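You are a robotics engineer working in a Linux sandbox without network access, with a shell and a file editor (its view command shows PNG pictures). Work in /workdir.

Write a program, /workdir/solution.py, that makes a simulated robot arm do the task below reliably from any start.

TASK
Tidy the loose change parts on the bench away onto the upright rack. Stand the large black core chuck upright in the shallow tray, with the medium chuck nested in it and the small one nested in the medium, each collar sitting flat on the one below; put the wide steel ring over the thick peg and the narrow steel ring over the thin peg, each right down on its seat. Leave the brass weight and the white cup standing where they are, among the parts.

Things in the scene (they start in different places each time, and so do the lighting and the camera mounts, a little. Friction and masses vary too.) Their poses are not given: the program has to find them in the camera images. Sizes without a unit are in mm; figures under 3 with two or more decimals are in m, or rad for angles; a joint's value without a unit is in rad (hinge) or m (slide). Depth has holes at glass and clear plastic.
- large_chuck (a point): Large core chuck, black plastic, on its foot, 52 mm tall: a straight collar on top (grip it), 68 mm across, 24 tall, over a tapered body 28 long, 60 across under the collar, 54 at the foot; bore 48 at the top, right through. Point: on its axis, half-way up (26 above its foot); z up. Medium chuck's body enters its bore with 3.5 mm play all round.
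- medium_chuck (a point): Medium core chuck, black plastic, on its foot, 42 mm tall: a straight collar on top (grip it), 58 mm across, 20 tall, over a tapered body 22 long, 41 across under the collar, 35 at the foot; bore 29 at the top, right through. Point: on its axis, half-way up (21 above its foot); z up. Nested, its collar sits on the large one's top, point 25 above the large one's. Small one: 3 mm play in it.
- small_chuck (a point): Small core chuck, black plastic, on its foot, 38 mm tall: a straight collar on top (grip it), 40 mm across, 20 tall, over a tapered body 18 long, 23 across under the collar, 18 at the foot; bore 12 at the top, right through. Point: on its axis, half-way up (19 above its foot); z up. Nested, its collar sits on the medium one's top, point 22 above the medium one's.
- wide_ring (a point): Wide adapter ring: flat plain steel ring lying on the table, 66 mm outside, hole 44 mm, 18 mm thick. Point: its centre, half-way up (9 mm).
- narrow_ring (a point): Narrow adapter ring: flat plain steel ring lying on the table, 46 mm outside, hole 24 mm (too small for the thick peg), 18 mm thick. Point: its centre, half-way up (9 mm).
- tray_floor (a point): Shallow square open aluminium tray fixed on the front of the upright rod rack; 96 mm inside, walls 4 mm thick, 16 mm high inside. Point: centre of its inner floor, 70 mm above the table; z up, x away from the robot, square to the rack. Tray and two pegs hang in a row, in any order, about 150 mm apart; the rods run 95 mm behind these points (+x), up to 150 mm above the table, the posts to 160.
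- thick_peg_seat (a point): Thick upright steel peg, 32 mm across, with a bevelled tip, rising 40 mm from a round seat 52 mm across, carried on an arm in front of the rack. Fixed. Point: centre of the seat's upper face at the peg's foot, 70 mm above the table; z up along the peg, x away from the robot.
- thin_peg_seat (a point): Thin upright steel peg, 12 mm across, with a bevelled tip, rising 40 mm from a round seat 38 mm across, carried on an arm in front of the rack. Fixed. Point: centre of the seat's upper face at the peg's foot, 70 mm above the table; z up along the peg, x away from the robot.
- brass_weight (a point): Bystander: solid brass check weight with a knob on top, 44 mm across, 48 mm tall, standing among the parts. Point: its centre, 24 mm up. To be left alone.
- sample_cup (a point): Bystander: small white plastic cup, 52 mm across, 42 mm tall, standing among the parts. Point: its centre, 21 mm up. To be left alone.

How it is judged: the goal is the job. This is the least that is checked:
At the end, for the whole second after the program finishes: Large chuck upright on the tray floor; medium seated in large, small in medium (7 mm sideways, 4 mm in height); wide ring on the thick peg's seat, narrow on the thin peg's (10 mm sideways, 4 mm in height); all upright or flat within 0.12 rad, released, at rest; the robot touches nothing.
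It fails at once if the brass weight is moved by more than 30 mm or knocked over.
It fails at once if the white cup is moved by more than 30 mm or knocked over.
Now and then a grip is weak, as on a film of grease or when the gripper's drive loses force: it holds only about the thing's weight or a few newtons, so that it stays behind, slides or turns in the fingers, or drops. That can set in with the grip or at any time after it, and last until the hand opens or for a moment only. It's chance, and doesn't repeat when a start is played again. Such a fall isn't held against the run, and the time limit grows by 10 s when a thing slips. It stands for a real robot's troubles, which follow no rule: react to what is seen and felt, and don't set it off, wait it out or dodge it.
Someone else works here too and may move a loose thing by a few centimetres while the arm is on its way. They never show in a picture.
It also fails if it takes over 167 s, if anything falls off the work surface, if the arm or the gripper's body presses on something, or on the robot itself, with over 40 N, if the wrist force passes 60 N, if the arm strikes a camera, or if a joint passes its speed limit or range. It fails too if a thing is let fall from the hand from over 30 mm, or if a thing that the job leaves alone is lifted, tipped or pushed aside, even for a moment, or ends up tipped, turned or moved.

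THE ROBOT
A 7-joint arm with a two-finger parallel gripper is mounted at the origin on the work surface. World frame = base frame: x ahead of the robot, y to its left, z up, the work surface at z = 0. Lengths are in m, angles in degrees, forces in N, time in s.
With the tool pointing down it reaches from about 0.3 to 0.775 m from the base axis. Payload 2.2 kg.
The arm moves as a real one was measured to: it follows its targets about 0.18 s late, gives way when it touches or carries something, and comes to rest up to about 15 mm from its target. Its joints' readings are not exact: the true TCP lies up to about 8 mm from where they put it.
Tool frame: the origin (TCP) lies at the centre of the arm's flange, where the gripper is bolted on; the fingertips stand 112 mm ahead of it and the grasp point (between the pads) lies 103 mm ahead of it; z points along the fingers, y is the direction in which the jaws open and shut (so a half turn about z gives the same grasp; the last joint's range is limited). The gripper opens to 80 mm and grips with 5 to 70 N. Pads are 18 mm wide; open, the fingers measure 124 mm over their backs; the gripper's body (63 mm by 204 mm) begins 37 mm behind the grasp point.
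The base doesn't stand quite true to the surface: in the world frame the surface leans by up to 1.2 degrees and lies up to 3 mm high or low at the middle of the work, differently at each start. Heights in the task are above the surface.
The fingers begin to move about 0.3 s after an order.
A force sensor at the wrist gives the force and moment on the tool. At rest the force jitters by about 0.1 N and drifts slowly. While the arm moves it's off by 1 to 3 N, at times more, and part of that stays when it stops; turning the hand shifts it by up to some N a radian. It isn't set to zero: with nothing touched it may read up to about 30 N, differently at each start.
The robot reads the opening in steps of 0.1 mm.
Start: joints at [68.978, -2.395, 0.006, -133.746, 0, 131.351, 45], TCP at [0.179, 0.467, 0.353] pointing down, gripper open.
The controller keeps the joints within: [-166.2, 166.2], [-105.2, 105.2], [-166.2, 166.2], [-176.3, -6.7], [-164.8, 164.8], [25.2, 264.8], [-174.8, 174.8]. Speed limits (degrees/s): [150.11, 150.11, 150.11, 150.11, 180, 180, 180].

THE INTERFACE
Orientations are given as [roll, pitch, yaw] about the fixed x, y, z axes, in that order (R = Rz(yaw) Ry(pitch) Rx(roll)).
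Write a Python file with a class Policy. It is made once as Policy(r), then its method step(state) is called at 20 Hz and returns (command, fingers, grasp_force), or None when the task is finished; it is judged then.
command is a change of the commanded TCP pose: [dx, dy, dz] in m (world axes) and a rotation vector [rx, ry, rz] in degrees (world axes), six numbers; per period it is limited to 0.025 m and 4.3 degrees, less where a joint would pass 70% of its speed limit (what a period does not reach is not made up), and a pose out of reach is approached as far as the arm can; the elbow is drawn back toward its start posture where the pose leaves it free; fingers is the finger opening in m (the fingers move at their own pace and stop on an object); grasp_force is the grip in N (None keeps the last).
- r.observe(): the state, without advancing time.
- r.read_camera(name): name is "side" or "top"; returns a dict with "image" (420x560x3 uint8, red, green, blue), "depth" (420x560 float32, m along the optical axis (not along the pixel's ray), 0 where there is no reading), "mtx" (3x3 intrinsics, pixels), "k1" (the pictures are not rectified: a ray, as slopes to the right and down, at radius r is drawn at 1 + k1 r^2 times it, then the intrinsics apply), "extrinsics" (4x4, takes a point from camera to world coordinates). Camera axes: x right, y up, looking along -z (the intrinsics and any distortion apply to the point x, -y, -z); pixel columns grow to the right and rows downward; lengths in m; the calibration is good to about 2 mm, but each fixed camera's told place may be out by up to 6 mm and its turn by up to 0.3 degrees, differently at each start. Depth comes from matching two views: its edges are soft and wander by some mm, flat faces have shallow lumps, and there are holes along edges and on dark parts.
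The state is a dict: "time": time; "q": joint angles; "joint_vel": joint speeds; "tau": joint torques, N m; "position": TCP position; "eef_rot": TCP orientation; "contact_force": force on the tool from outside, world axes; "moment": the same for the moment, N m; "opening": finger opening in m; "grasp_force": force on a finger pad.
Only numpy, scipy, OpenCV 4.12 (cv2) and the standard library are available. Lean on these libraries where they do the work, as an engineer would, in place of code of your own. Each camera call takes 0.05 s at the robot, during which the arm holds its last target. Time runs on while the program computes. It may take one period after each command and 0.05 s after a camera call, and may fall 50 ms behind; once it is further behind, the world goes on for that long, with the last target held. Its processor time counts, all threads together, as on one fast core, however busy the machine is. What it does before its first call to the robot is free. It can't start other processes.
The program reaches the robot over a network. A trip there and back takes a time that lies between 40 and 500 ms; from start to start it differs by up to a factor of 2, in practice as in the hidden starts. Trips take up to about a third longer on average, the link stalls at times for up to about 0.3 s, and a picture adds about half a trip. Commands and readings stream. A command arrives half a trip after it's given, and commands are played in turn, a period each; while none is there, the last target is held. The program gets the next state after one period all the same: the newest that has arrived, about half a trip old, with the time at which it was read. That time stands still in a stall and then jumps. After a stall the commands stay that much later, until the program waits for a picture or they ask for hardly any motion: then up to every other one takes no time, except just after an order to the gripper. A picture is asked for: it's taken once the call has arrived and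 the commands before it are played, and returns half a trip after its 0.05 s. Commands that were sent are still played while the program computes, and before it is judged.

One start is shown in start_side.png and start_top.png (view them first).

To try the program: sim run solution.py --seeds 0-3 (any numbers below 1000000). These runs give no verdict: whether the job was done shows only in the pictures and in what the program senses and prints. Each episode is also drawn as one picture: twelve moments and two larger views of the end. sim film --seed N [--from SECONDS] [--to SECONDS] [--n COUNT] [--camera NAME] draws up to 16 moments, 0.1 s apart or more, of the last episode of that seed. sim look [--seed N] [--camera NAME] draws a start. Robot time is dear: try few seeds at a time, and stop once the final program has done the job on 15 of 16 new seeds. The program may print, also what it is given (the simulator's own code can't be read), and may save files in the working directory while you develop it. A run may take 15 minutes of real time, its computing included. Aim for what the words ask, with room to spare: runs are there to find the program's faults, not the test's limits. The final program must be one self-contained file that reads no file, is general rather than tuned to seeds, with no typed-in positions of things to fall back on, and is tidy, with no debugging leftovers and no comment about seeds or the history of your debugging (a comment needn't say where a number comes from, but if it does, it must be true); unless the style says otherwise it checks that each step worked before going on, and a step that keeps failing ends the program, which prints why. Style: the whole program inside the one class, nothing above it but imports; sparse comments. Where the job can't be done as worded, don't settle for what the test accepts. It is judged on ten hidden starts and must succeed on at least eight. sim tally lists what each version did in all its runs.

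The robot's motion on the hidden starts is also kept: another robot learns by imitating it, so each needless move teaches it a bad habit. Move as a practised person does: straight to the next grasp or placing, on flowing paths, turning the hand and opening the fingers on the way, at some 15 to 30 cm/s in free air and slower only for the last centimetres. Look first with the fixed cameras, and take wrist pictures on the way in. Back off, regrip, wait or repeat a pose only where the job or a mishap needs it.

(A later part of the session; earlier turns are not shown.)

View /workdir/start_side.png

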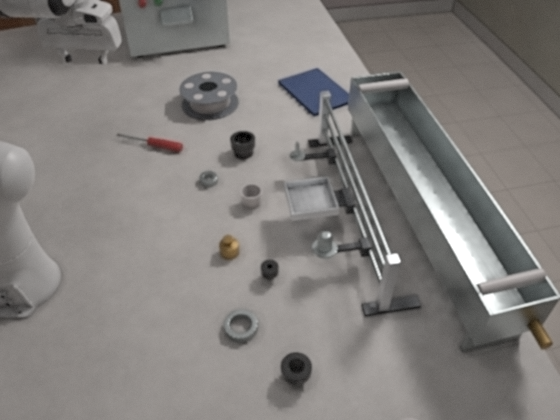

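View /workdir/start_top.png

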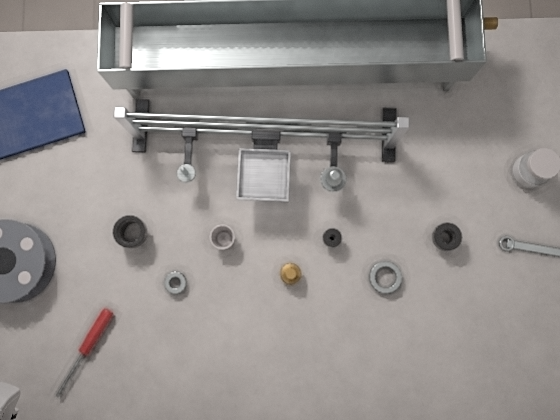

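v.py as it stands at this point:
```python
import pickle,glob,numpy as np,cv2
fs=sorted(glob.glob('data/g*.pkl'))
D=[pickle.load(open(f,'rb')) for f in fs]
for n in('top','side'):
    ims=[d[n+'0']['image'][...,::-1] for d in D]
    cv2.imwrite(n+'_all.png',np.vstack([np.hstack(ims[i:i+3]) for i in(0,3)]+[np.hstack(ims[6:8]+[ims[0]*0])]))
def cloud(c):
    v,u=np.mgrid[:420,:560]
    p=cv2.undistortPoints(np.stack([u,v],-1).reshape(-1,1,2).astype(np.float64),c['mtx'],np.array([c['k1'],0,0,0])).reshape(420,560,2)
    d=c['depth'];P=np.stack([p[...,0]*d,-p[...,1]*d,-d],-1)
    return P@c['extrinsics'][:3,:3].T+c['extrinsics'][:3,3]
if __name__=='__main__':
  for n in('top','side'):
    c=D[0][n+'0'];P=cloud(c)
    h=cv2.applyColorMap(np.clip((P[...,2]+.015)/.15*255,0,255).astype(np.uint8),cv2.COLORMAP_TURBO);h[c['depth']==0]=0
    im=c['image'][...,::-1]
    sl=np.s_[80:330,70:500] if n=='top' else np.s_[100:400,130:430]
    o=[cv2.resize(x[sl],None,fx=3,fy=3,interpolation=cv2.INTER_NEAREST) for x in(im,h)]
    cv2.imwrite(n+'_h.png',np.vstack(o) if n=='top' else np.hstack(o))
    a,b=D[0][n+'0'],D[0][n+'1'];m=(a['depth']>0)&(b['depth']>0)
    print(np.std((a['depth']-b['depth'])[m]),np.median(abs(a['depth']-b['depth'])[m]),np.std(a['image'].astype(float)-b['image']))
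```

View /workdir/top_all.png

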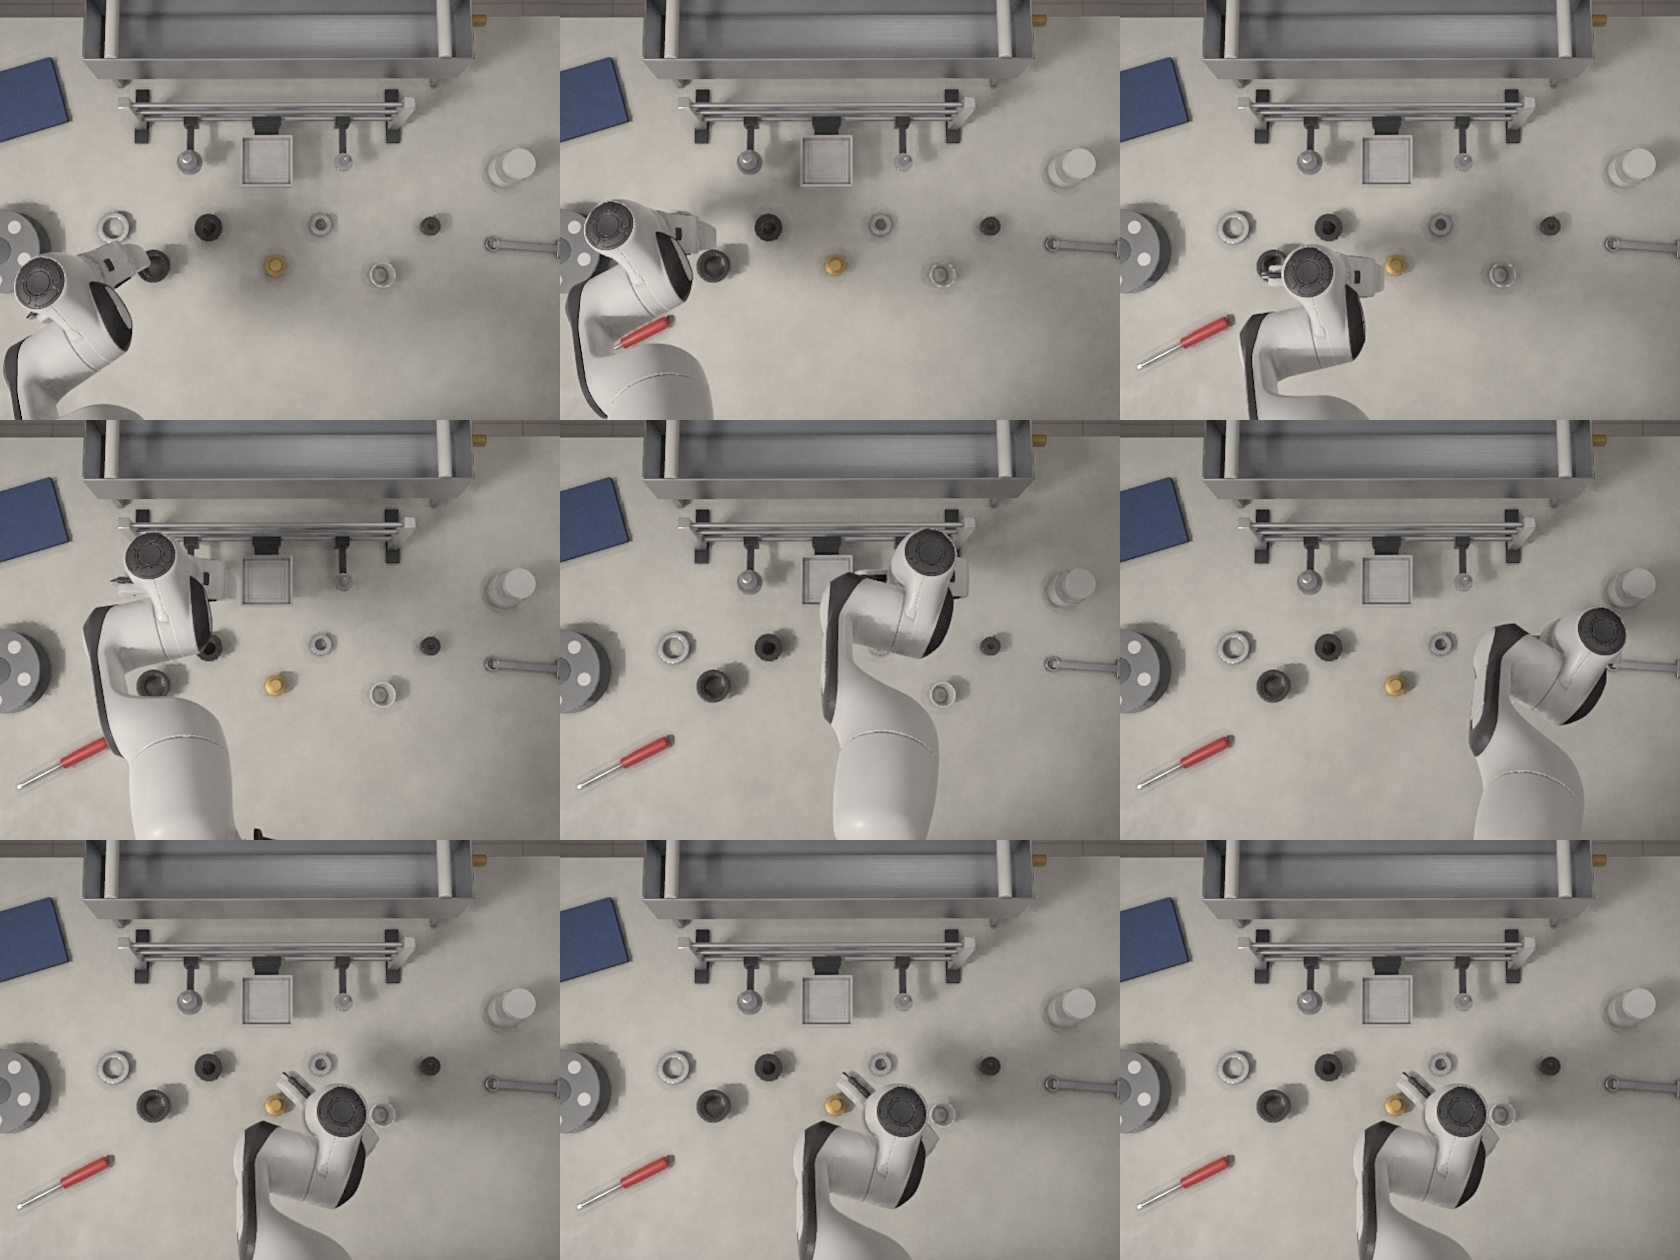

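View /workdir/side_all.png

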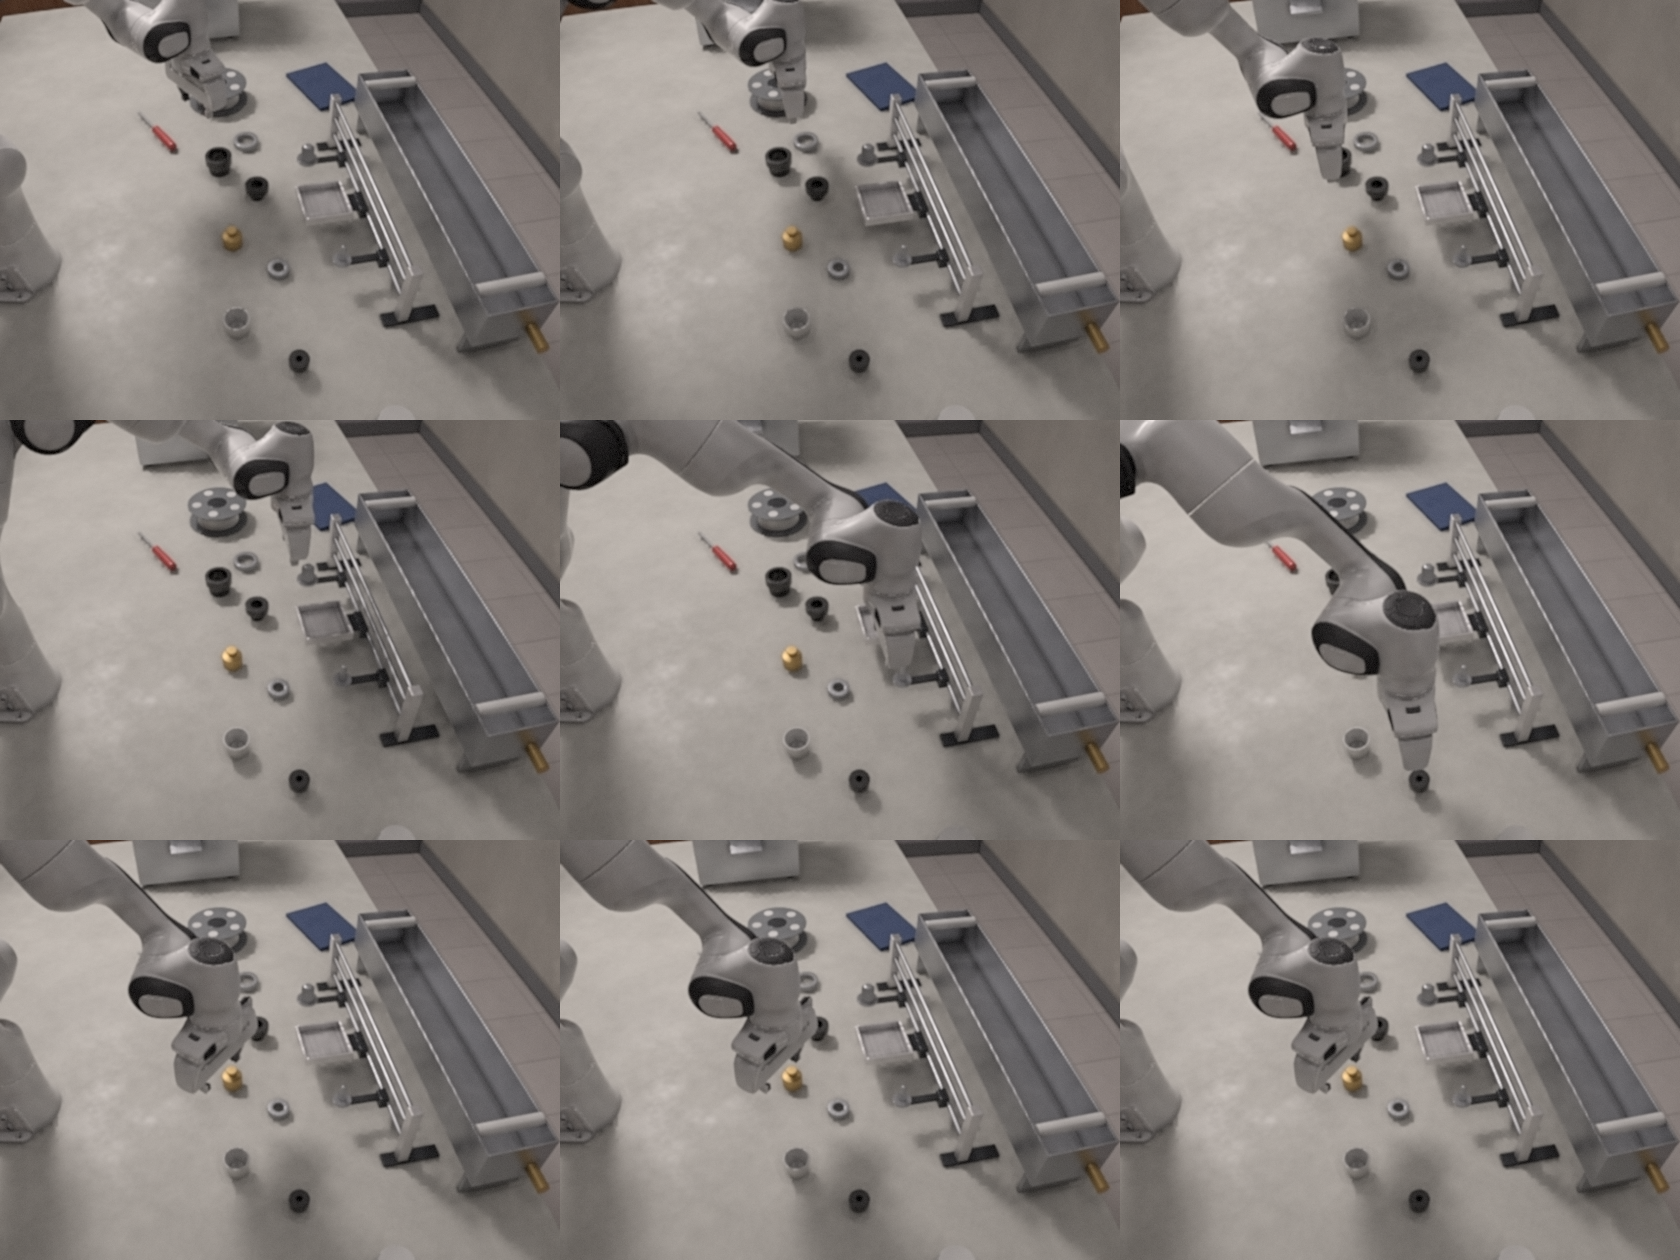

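```bash
cd /workdir; cat > kin.py <<'E'
import numpy as np
from scipy.spatial.transform import Rotation as R
DH=[(0,.333,0),(0,0,-90),(0,.316,90),(.0825,0,90),(-.0825,.384,-90),(0,0,90),(.088,.107,90)]
def fk(qd):
    T=np.eye(4);Z=[];O=[]
    for (a,d,al),q in zip(DH,np.radians(qd)):
        al=np.radians(al);c,s,ca,sa=np.cos(q),np.sin(q),np.cos(al),np.sin(al)
        T=T@np.array([[c,-s,0,a],[s*ca,c*ca,-sa,-d*sa],[s*sa,c*sa,ca,d*ca],[0,0,0,1]]);Z.append(T[:3,2]);O.append(T[:3,3])
    Z=np.array(Z);O=np.array(O)
    return T,np.vstack([np.cross(Z,T[:3,3]-O).T,Z.T])
E
cat > fit.py <<'E'
import pickle,numpy as np
from kin import *
np.set_printoptions(precision=3,suppress=True,linewidth=200)
for k in(0,1):
    log,pics=pickle.load(open('data/x%d.pkl'%k,'rb'))
    print(fk(log[200][0]['q'])[0][:3,3]-log[200][0]['position'])
    t=np.array([l[0]['time'] for l in log]);Q=np.array([l[0]['q'] for l in log]);V=np.radians([l[0]['joint_vel'] for l in log])
    for lag in(1,2,3,4,5):
        A=[];B=[]
        for i in range(10,630):
            if abs(t[i]-t[i-6]-.3)>.04 or abs(V[i]).max()<.015:continue
            st=log[i][0];_,p,y,_=log[i-lag]
            Rc=R.from_euler('xyz',[180,0,y],degrees=True);Rm=R.from_euler('xyz',st['eef_rot'],degrees=True)
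            e=np.r_[p-st['position'],(Rc*Rm.inv()).as_rotvec()];J=fk(st['q'])[1]
            W=np.array([1,1,1,.2,.2,.1])
            s=np.tanh(V[i]/.01);acc=(V[i+1]-V[i-1])/.1
            A.append(np.hstack([J*s,J*V[i],J*acc])*W[:,None]);B.append(e*W)
        A=np.vstack(A);B=np.hstack(B);x=np.linalg.lstsq(A,B,rcond=None)[0]
        print(lag,np.degrees(x[:7]),x[7:14],x[14:],np.std(A@x-B)*1e3)
    for i in (60,100,148,196,256,304,356,404,530,620): print(Q[i])
E
python3 fit.py; cat > v3.py <<'E'
import pickle,numpy as np,cv2
from kin import *
def proj(c,P):
    E=c['extrinsics'];p=(np.atleast_2d(P)-E[:3,3])@E[:3,:3];n=np.c_[p[:,0],-p[:,1]]/-p[:,2:];n=n*(1+c['k1']*(n**2).sum(1,keepdims=True))
    return n*c['mtx'][0,0]+c['mtx'][:2,2]
rows=[]
for k in(0,1):
  log,pics=pickle.load(open('data/x%d.pkl'%k,'rb'))
  for n in('top','side'):
    r=[]
    for p in pics[6:20:2]:
        T=fk(p['st']['q'])[0];u=proj(p[n],T[:3,3]-.19*T[:3,2])[0]
        r.append(cv2.resize(cv2.getRectSubPix(p[n]['image'][...,::-1].copy(),(64,64),tuple(u)),None,fx=4,fy=4,interpolation=cv2.INTER_CUBIC))
    rows.append(np.hstack(r))
cv2.imwrite('a.png',np.vstack(rows))
from v import cloud
H=[cloud(p['top'])[...,2] for p in pics[:4]]
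o=[cv2.resize(cv2.applyColorMap(np.clip((h[100:300,110:430]+.015)/.15*255,0,255).astype(np.uint8),cv2.COLORMAP_TURBO),None,fx=2.5,fy=2.5) for h in H]
cv2.imwrite('b.png',np.vstack([np.hstack(o[:2]),np.hstack(o[2:])]))
E
python3 v3.py
```

View /workdir/a.png

View /workdir/b.png

```text
[-0. -0. -0.]
1 [0.43  0.7   0.255 0.709 1.051 0.151 1.553] [0.197 0.31  0.23  0.312 0.245 0.393 0.264] [0.028 0.032 0.022 0.028 0.016 0.029 0.03 ] 4.270098133503725
2 [0.422 0.617 0.282 0.661 1.157 0.256 1.5  ] [0.156 0.28  0.181 0.276 0.176 0.342 0.225] [0.02  0.025 0.016 0.02  0.01  0.02  0.021] 3.8927512423257133
3 [0.421 0.543 0.306 0.629 1.244 0.343 1.464] [0.112 0.246 0.133 0.235 0.108 0.29  0.183] [0.014 0.017 0.01  0.012 0.006 0.012 0.013] 3.657113496601544
4 [0.425 0.483 0.325 0.616 1.302 0.41  1.444] [0.065 0.207 0.084 0.19  0.042 0.235 0.138] [0.008 0.01  0.006 0.005 0.002 0.005 0.005] 3.5378117375447866
5 [0.432 0.44  0.339 0.62  1.327 0.451 1.437] [ 0.017  0.163  0.035  0.142 -0.019  0.18   0.09 ] [ 0.004  0.003  0.004 -0.001  0.    -0.001 -0.   ] 3.4965356335865705
[  44.925    7.769   -9.482 -135.079    1.652  142.445   48.171]
[  38.361   19.444   -7.573 -121.753    3.641  141.495   72.474]
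[  22.041    1.307   -8.328 -148.81     0.678  149.234   59.718]
[  16.922   24.155   -3.401 -108.655    0.678  133.3     59.39 ]
[  -8.719   24.148   -4.998 -108.686    1.494  133.292   31.626]
[ -25.752   21.616   -5.058 -118.416    1.496  139.363   14.26 ]
[ -13.411    1.243   -0.137 -148.853    1.236  149.189   74.926]
[  -4.558   -2.442    4.614 -167.041    0.582  163.663   45.835]
[  -4.128   -2.444    5.082 -167.041    0.581  163.861   45.826]
[  -1.847   14.845    0.361 -166.082   -4.327  180.714   47.324]
[ 0. -0.  0.]
1 [0.183 0.9   0.016 0.71  0.821 0.227 1.317] [0.223 0.29  0.244 0.303 0.26  0.387 0.251] [0.03  0.031 0.02  0.028 0.014 0.031 0.027] 3.5571635578495906
2 [0.151 0.819 0.025 0.657 0.927 0.332 1.263] [0.184 0.26  0.194 0.266 0.191 0.337 0.21 ] [0.021 0.024 0.013 0.019 0.008 0.022 0.017] 3.137141532897195
3 [0.128 0.747 0.033 0.621 1.011 0.418 1.228] [0.143 0.225 0.144 0.225 0.123 0.285 0.166] [0.013 0.016 0.008 0.011 0.003 0.014 0.008] 2.8514787747383994
4 [0.114 0.688 0.039 0.602 1.066 0.481 1.212] [0.098 0.185 0.095 0.179 0.058 0.231 0.119] [0.007 0.009 0.005 0.004 0.    0.006 0.001] 2.6845088299641535
5 [0.105 0.646 0.041 0.599 1.09  0.518 1.208] [ 0.052  0.142  0.046  0.131 -0.002  0.176  0.069] [ 0.003  0.003  0.003 -0.002 -0.001  0.    -0.005] 2.605105657749607
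[  44.952    7.767   -9.51  -135.079    1.653  142.443   48.171]
[  38.34    19.444   -7.551 -121.754    3.641  141.494   72.479]
[  22.018    1.311   -8.306 -148.809    0.678  149.233   59.719]
[  16.924   24.149   -3.402 -108.661    0.677  133.299   59.392]
[  -8.706   24.147   -5.014 -108.688    1.491  133.291   31.62 ]
[ -25.79    21.613   -5.017 -118.415    1.49   139.362   14.278]
[ -13.379    1.211   -0.097 -148.87     1.236  149.183   74.969]
[  -4.557   -2.447    4.611 -167.043    0.577  163.659   45.832]
[  -4.127   -2.446    5.094 -167.043    0.578  163.86    45.829]
[  -1.863   14.776    0.373 -166.101   -4.327  180.663   47.323]
```

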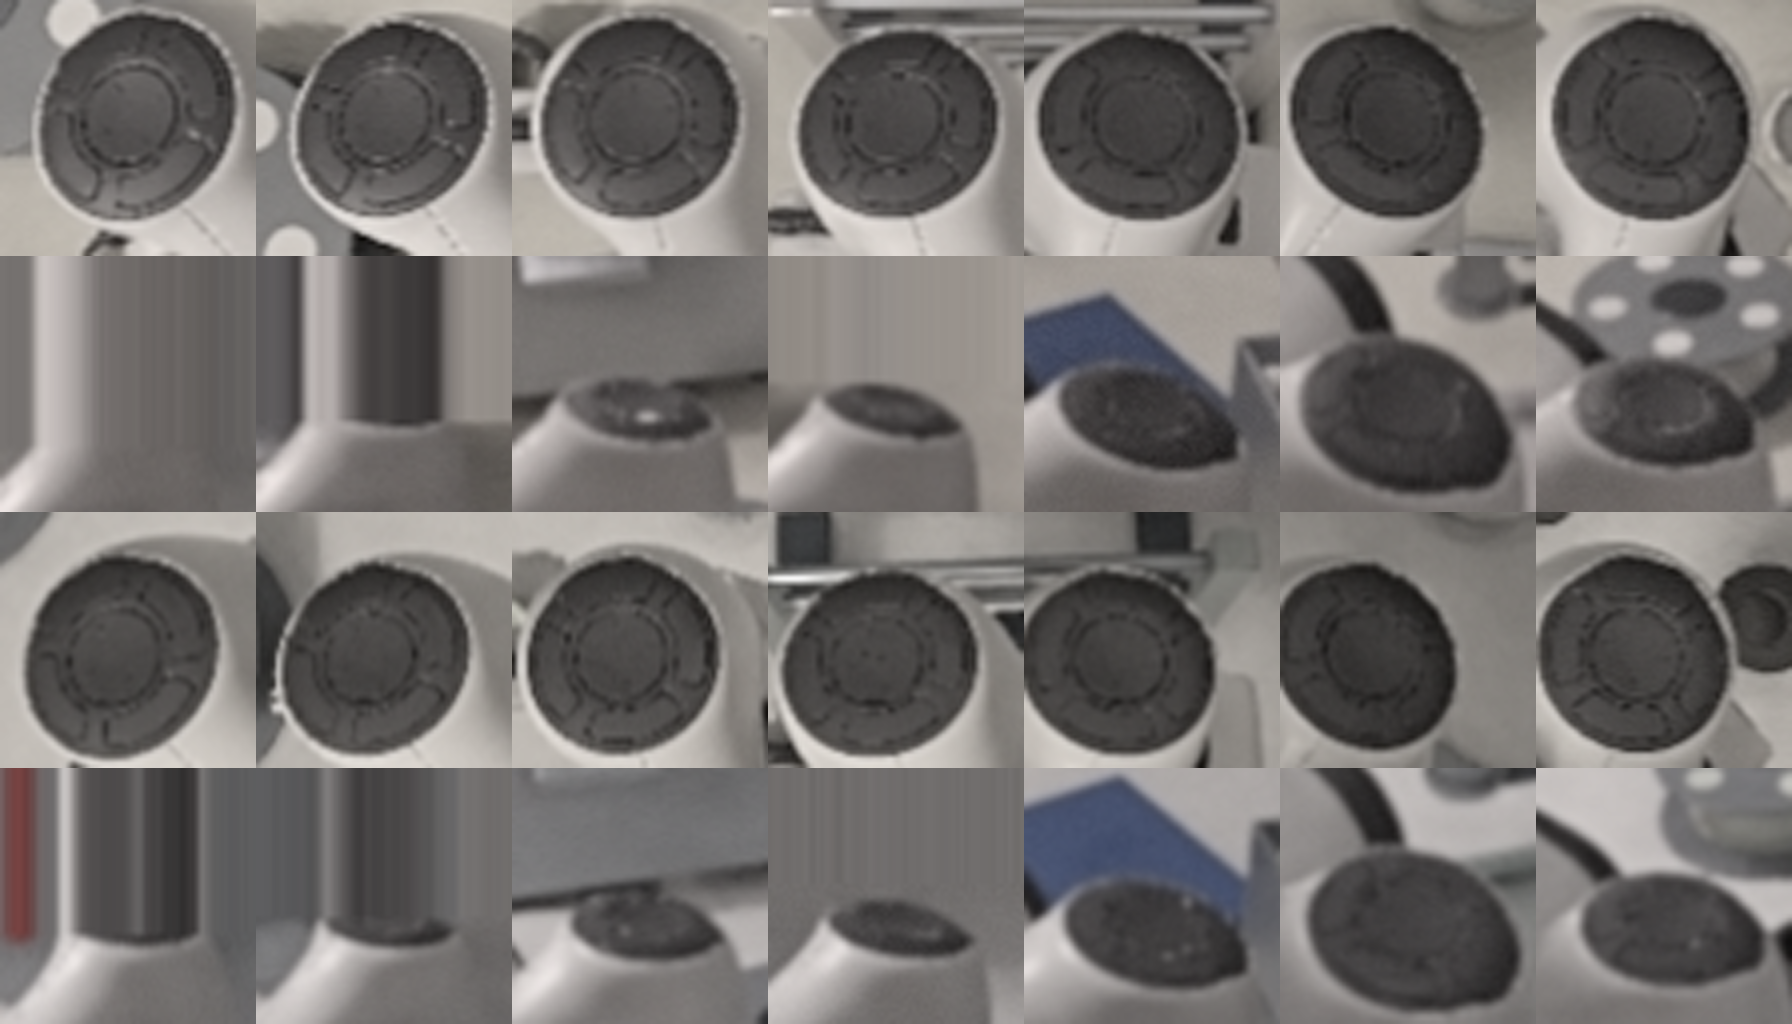

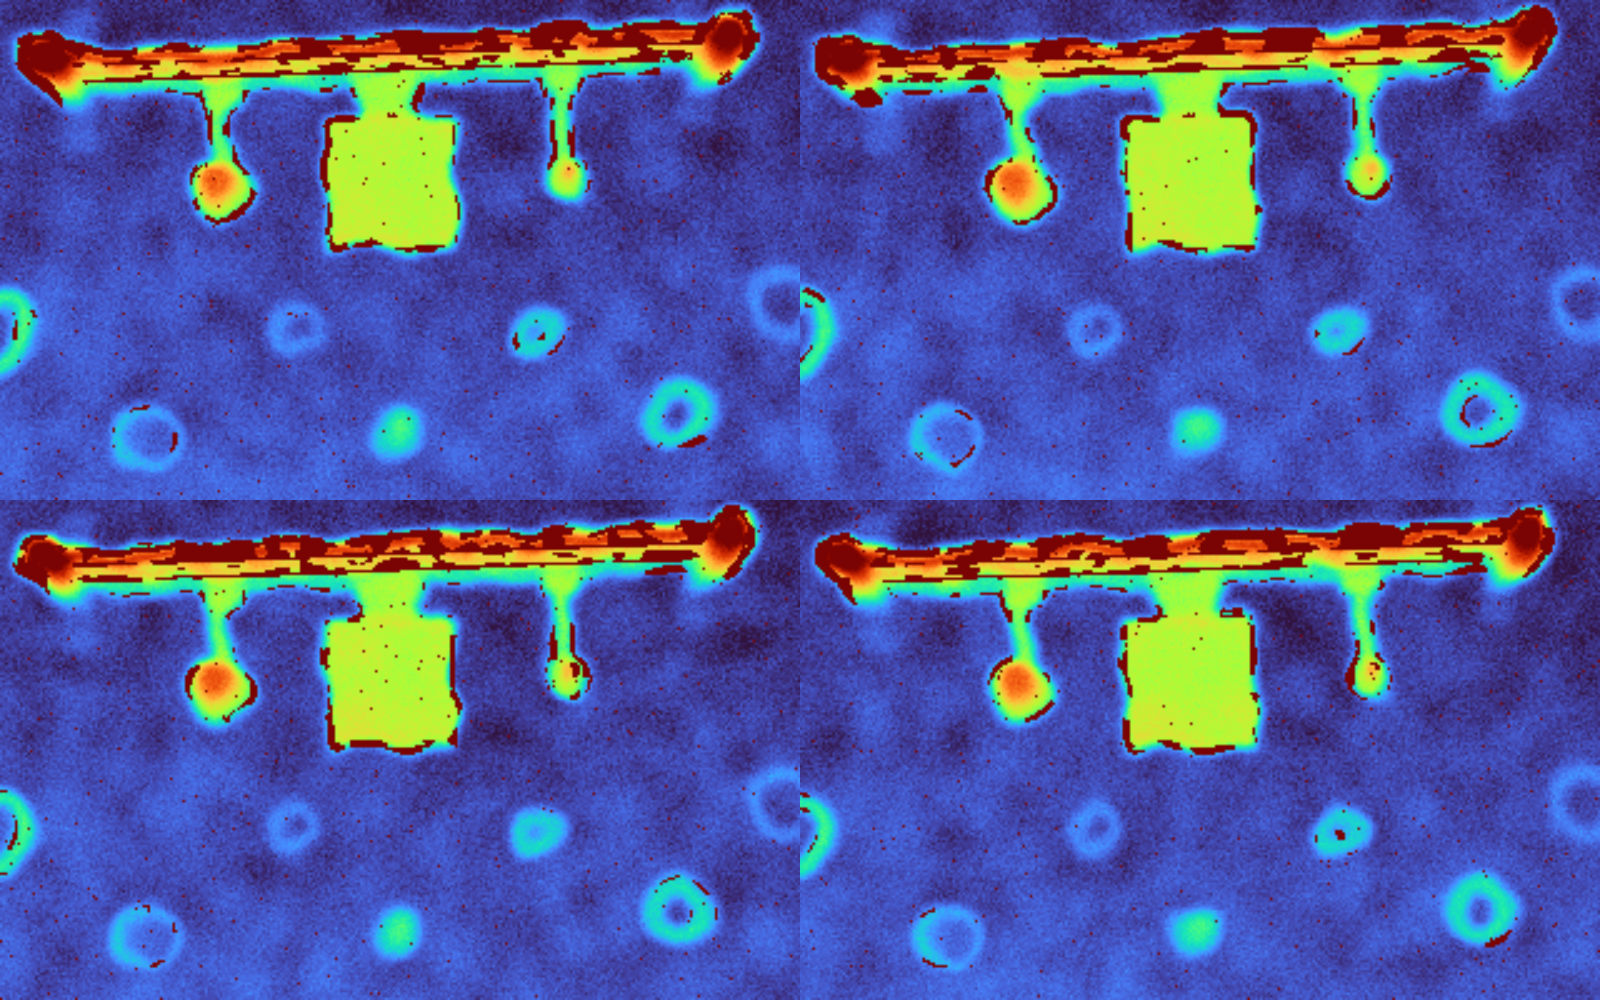

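```bash
cd /workdir; cat > v4.py <<'E'
import pickle,glob,numpy as np,cv2
from v import cloud,D
from scipy import ndimage as nd
np.set_printoptions(precision=2,suppress=True,linewidth=200)
def proj(c,P):
    E=c['extrinsics'];p=(P-E[:3,3])@E[:3,:3];n=np.stack([p[...,0],-p[...,1]],-1)/-p[...,2:];n=n*(1+c['k1']*(n**2).sum(-1,keepdims=True))
    return n*c['mtx'][0,0]+c['mtx'][:2,2]
rows=[];rows2=[]
for d in D:
    pl={}
    for n in('top','side'):
        P=cloud(d[n+'0']);m=(d[n+'0']['depth']>0)&(abs(P[...,0]-.47)<.25)&(abs(P[...,1])<.42)&(abs(P[...,2])<.03);Q=P[m];A=np.c_[Q[:,0]-.5,Q[:,1],np.ones(len(Q))];k=np.ones(len(Q),bool)
        for i in range(5):
            w=np.linalg.lstsq(A[k],Q[k,2],rcond=None)[0];k=abs(A@w-Q[:,2])<.006
        pl[n]=w;print(n,np.degrees(w[:2]),w[2]*1e3,end='  ')
    print()
    w=pl['top'];P=cloud(d['top0']);H=P[...,2]-(P[...,0]-.5)*w[0]-P[...,1]*w[1]-w[2];H[d['top0']['depth']==0]=0
    m=(cv2.medianBlur(H.astype('f4'),5)>.007)&(P[...,0]>.35)&(P[...,0]<.66)&(abs(P[...,1])<.42)
    L,n=nd.label(m);cs=[]
    for i in range(1,n+1):
        if (L==i).sum()>100: cs.append((np.median(P[L==i],0),np.percentile(H[L==i],80),(L==i).sum()))
    cs.sort(key=lambda c:(c[0][0]>.57,c[0][1]))
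    print([(round(float(c[0][0]),3),round(float(c[0][1]),3),round(c[1]*1e3),int(c[2])) for c in cs])
    for nm,R_ in(('top',rows),('side',rows2)):
      r=[]
      for c,h,_ in cs:
        u=proj(d[nm+'0'],c);im=(d[nm+'0']['image']*.5+d[nm+'1']['image']*.5).astype('f4')[...,::-1].copy()
        if np.mean(cv2.getRectSubPix(im,(14,14),tuple(u)))<70 or _>2000:continue
        t=cv2.getRectSubPix(im,(44,44),tuple(u));t=cv2.resize(t,None,fx=5,fy=5,interpolation=cv2.INTER_CUBIC);r.append(np.clip((t-t.mean())*2+128,0,255))
      R_.append(np.hstack((r+[r[0]*0]*8)[:8]))
cv2.imwrite('a.png',np.vstack(rows));cv2.imwrite('b.png',np.vstack(rows2))
E
python3 v4.py
```

View /workdir/a.png

View /workdir/b.png

```text
/workdir/v4.py:6: RuntimeWarning: invalid value encountered in divide
  E=c['extrinsics'];p=(P-E[:3,3])@E[:3,:3];n=np.stack([p[...,0],-p[...,1]],-1)/-p[...,2:];n=n*(1+c['k1']*(n**2).sum(-1,keepdims=True))
bash:  7074 Segmentation fault         python3 v4.py
```

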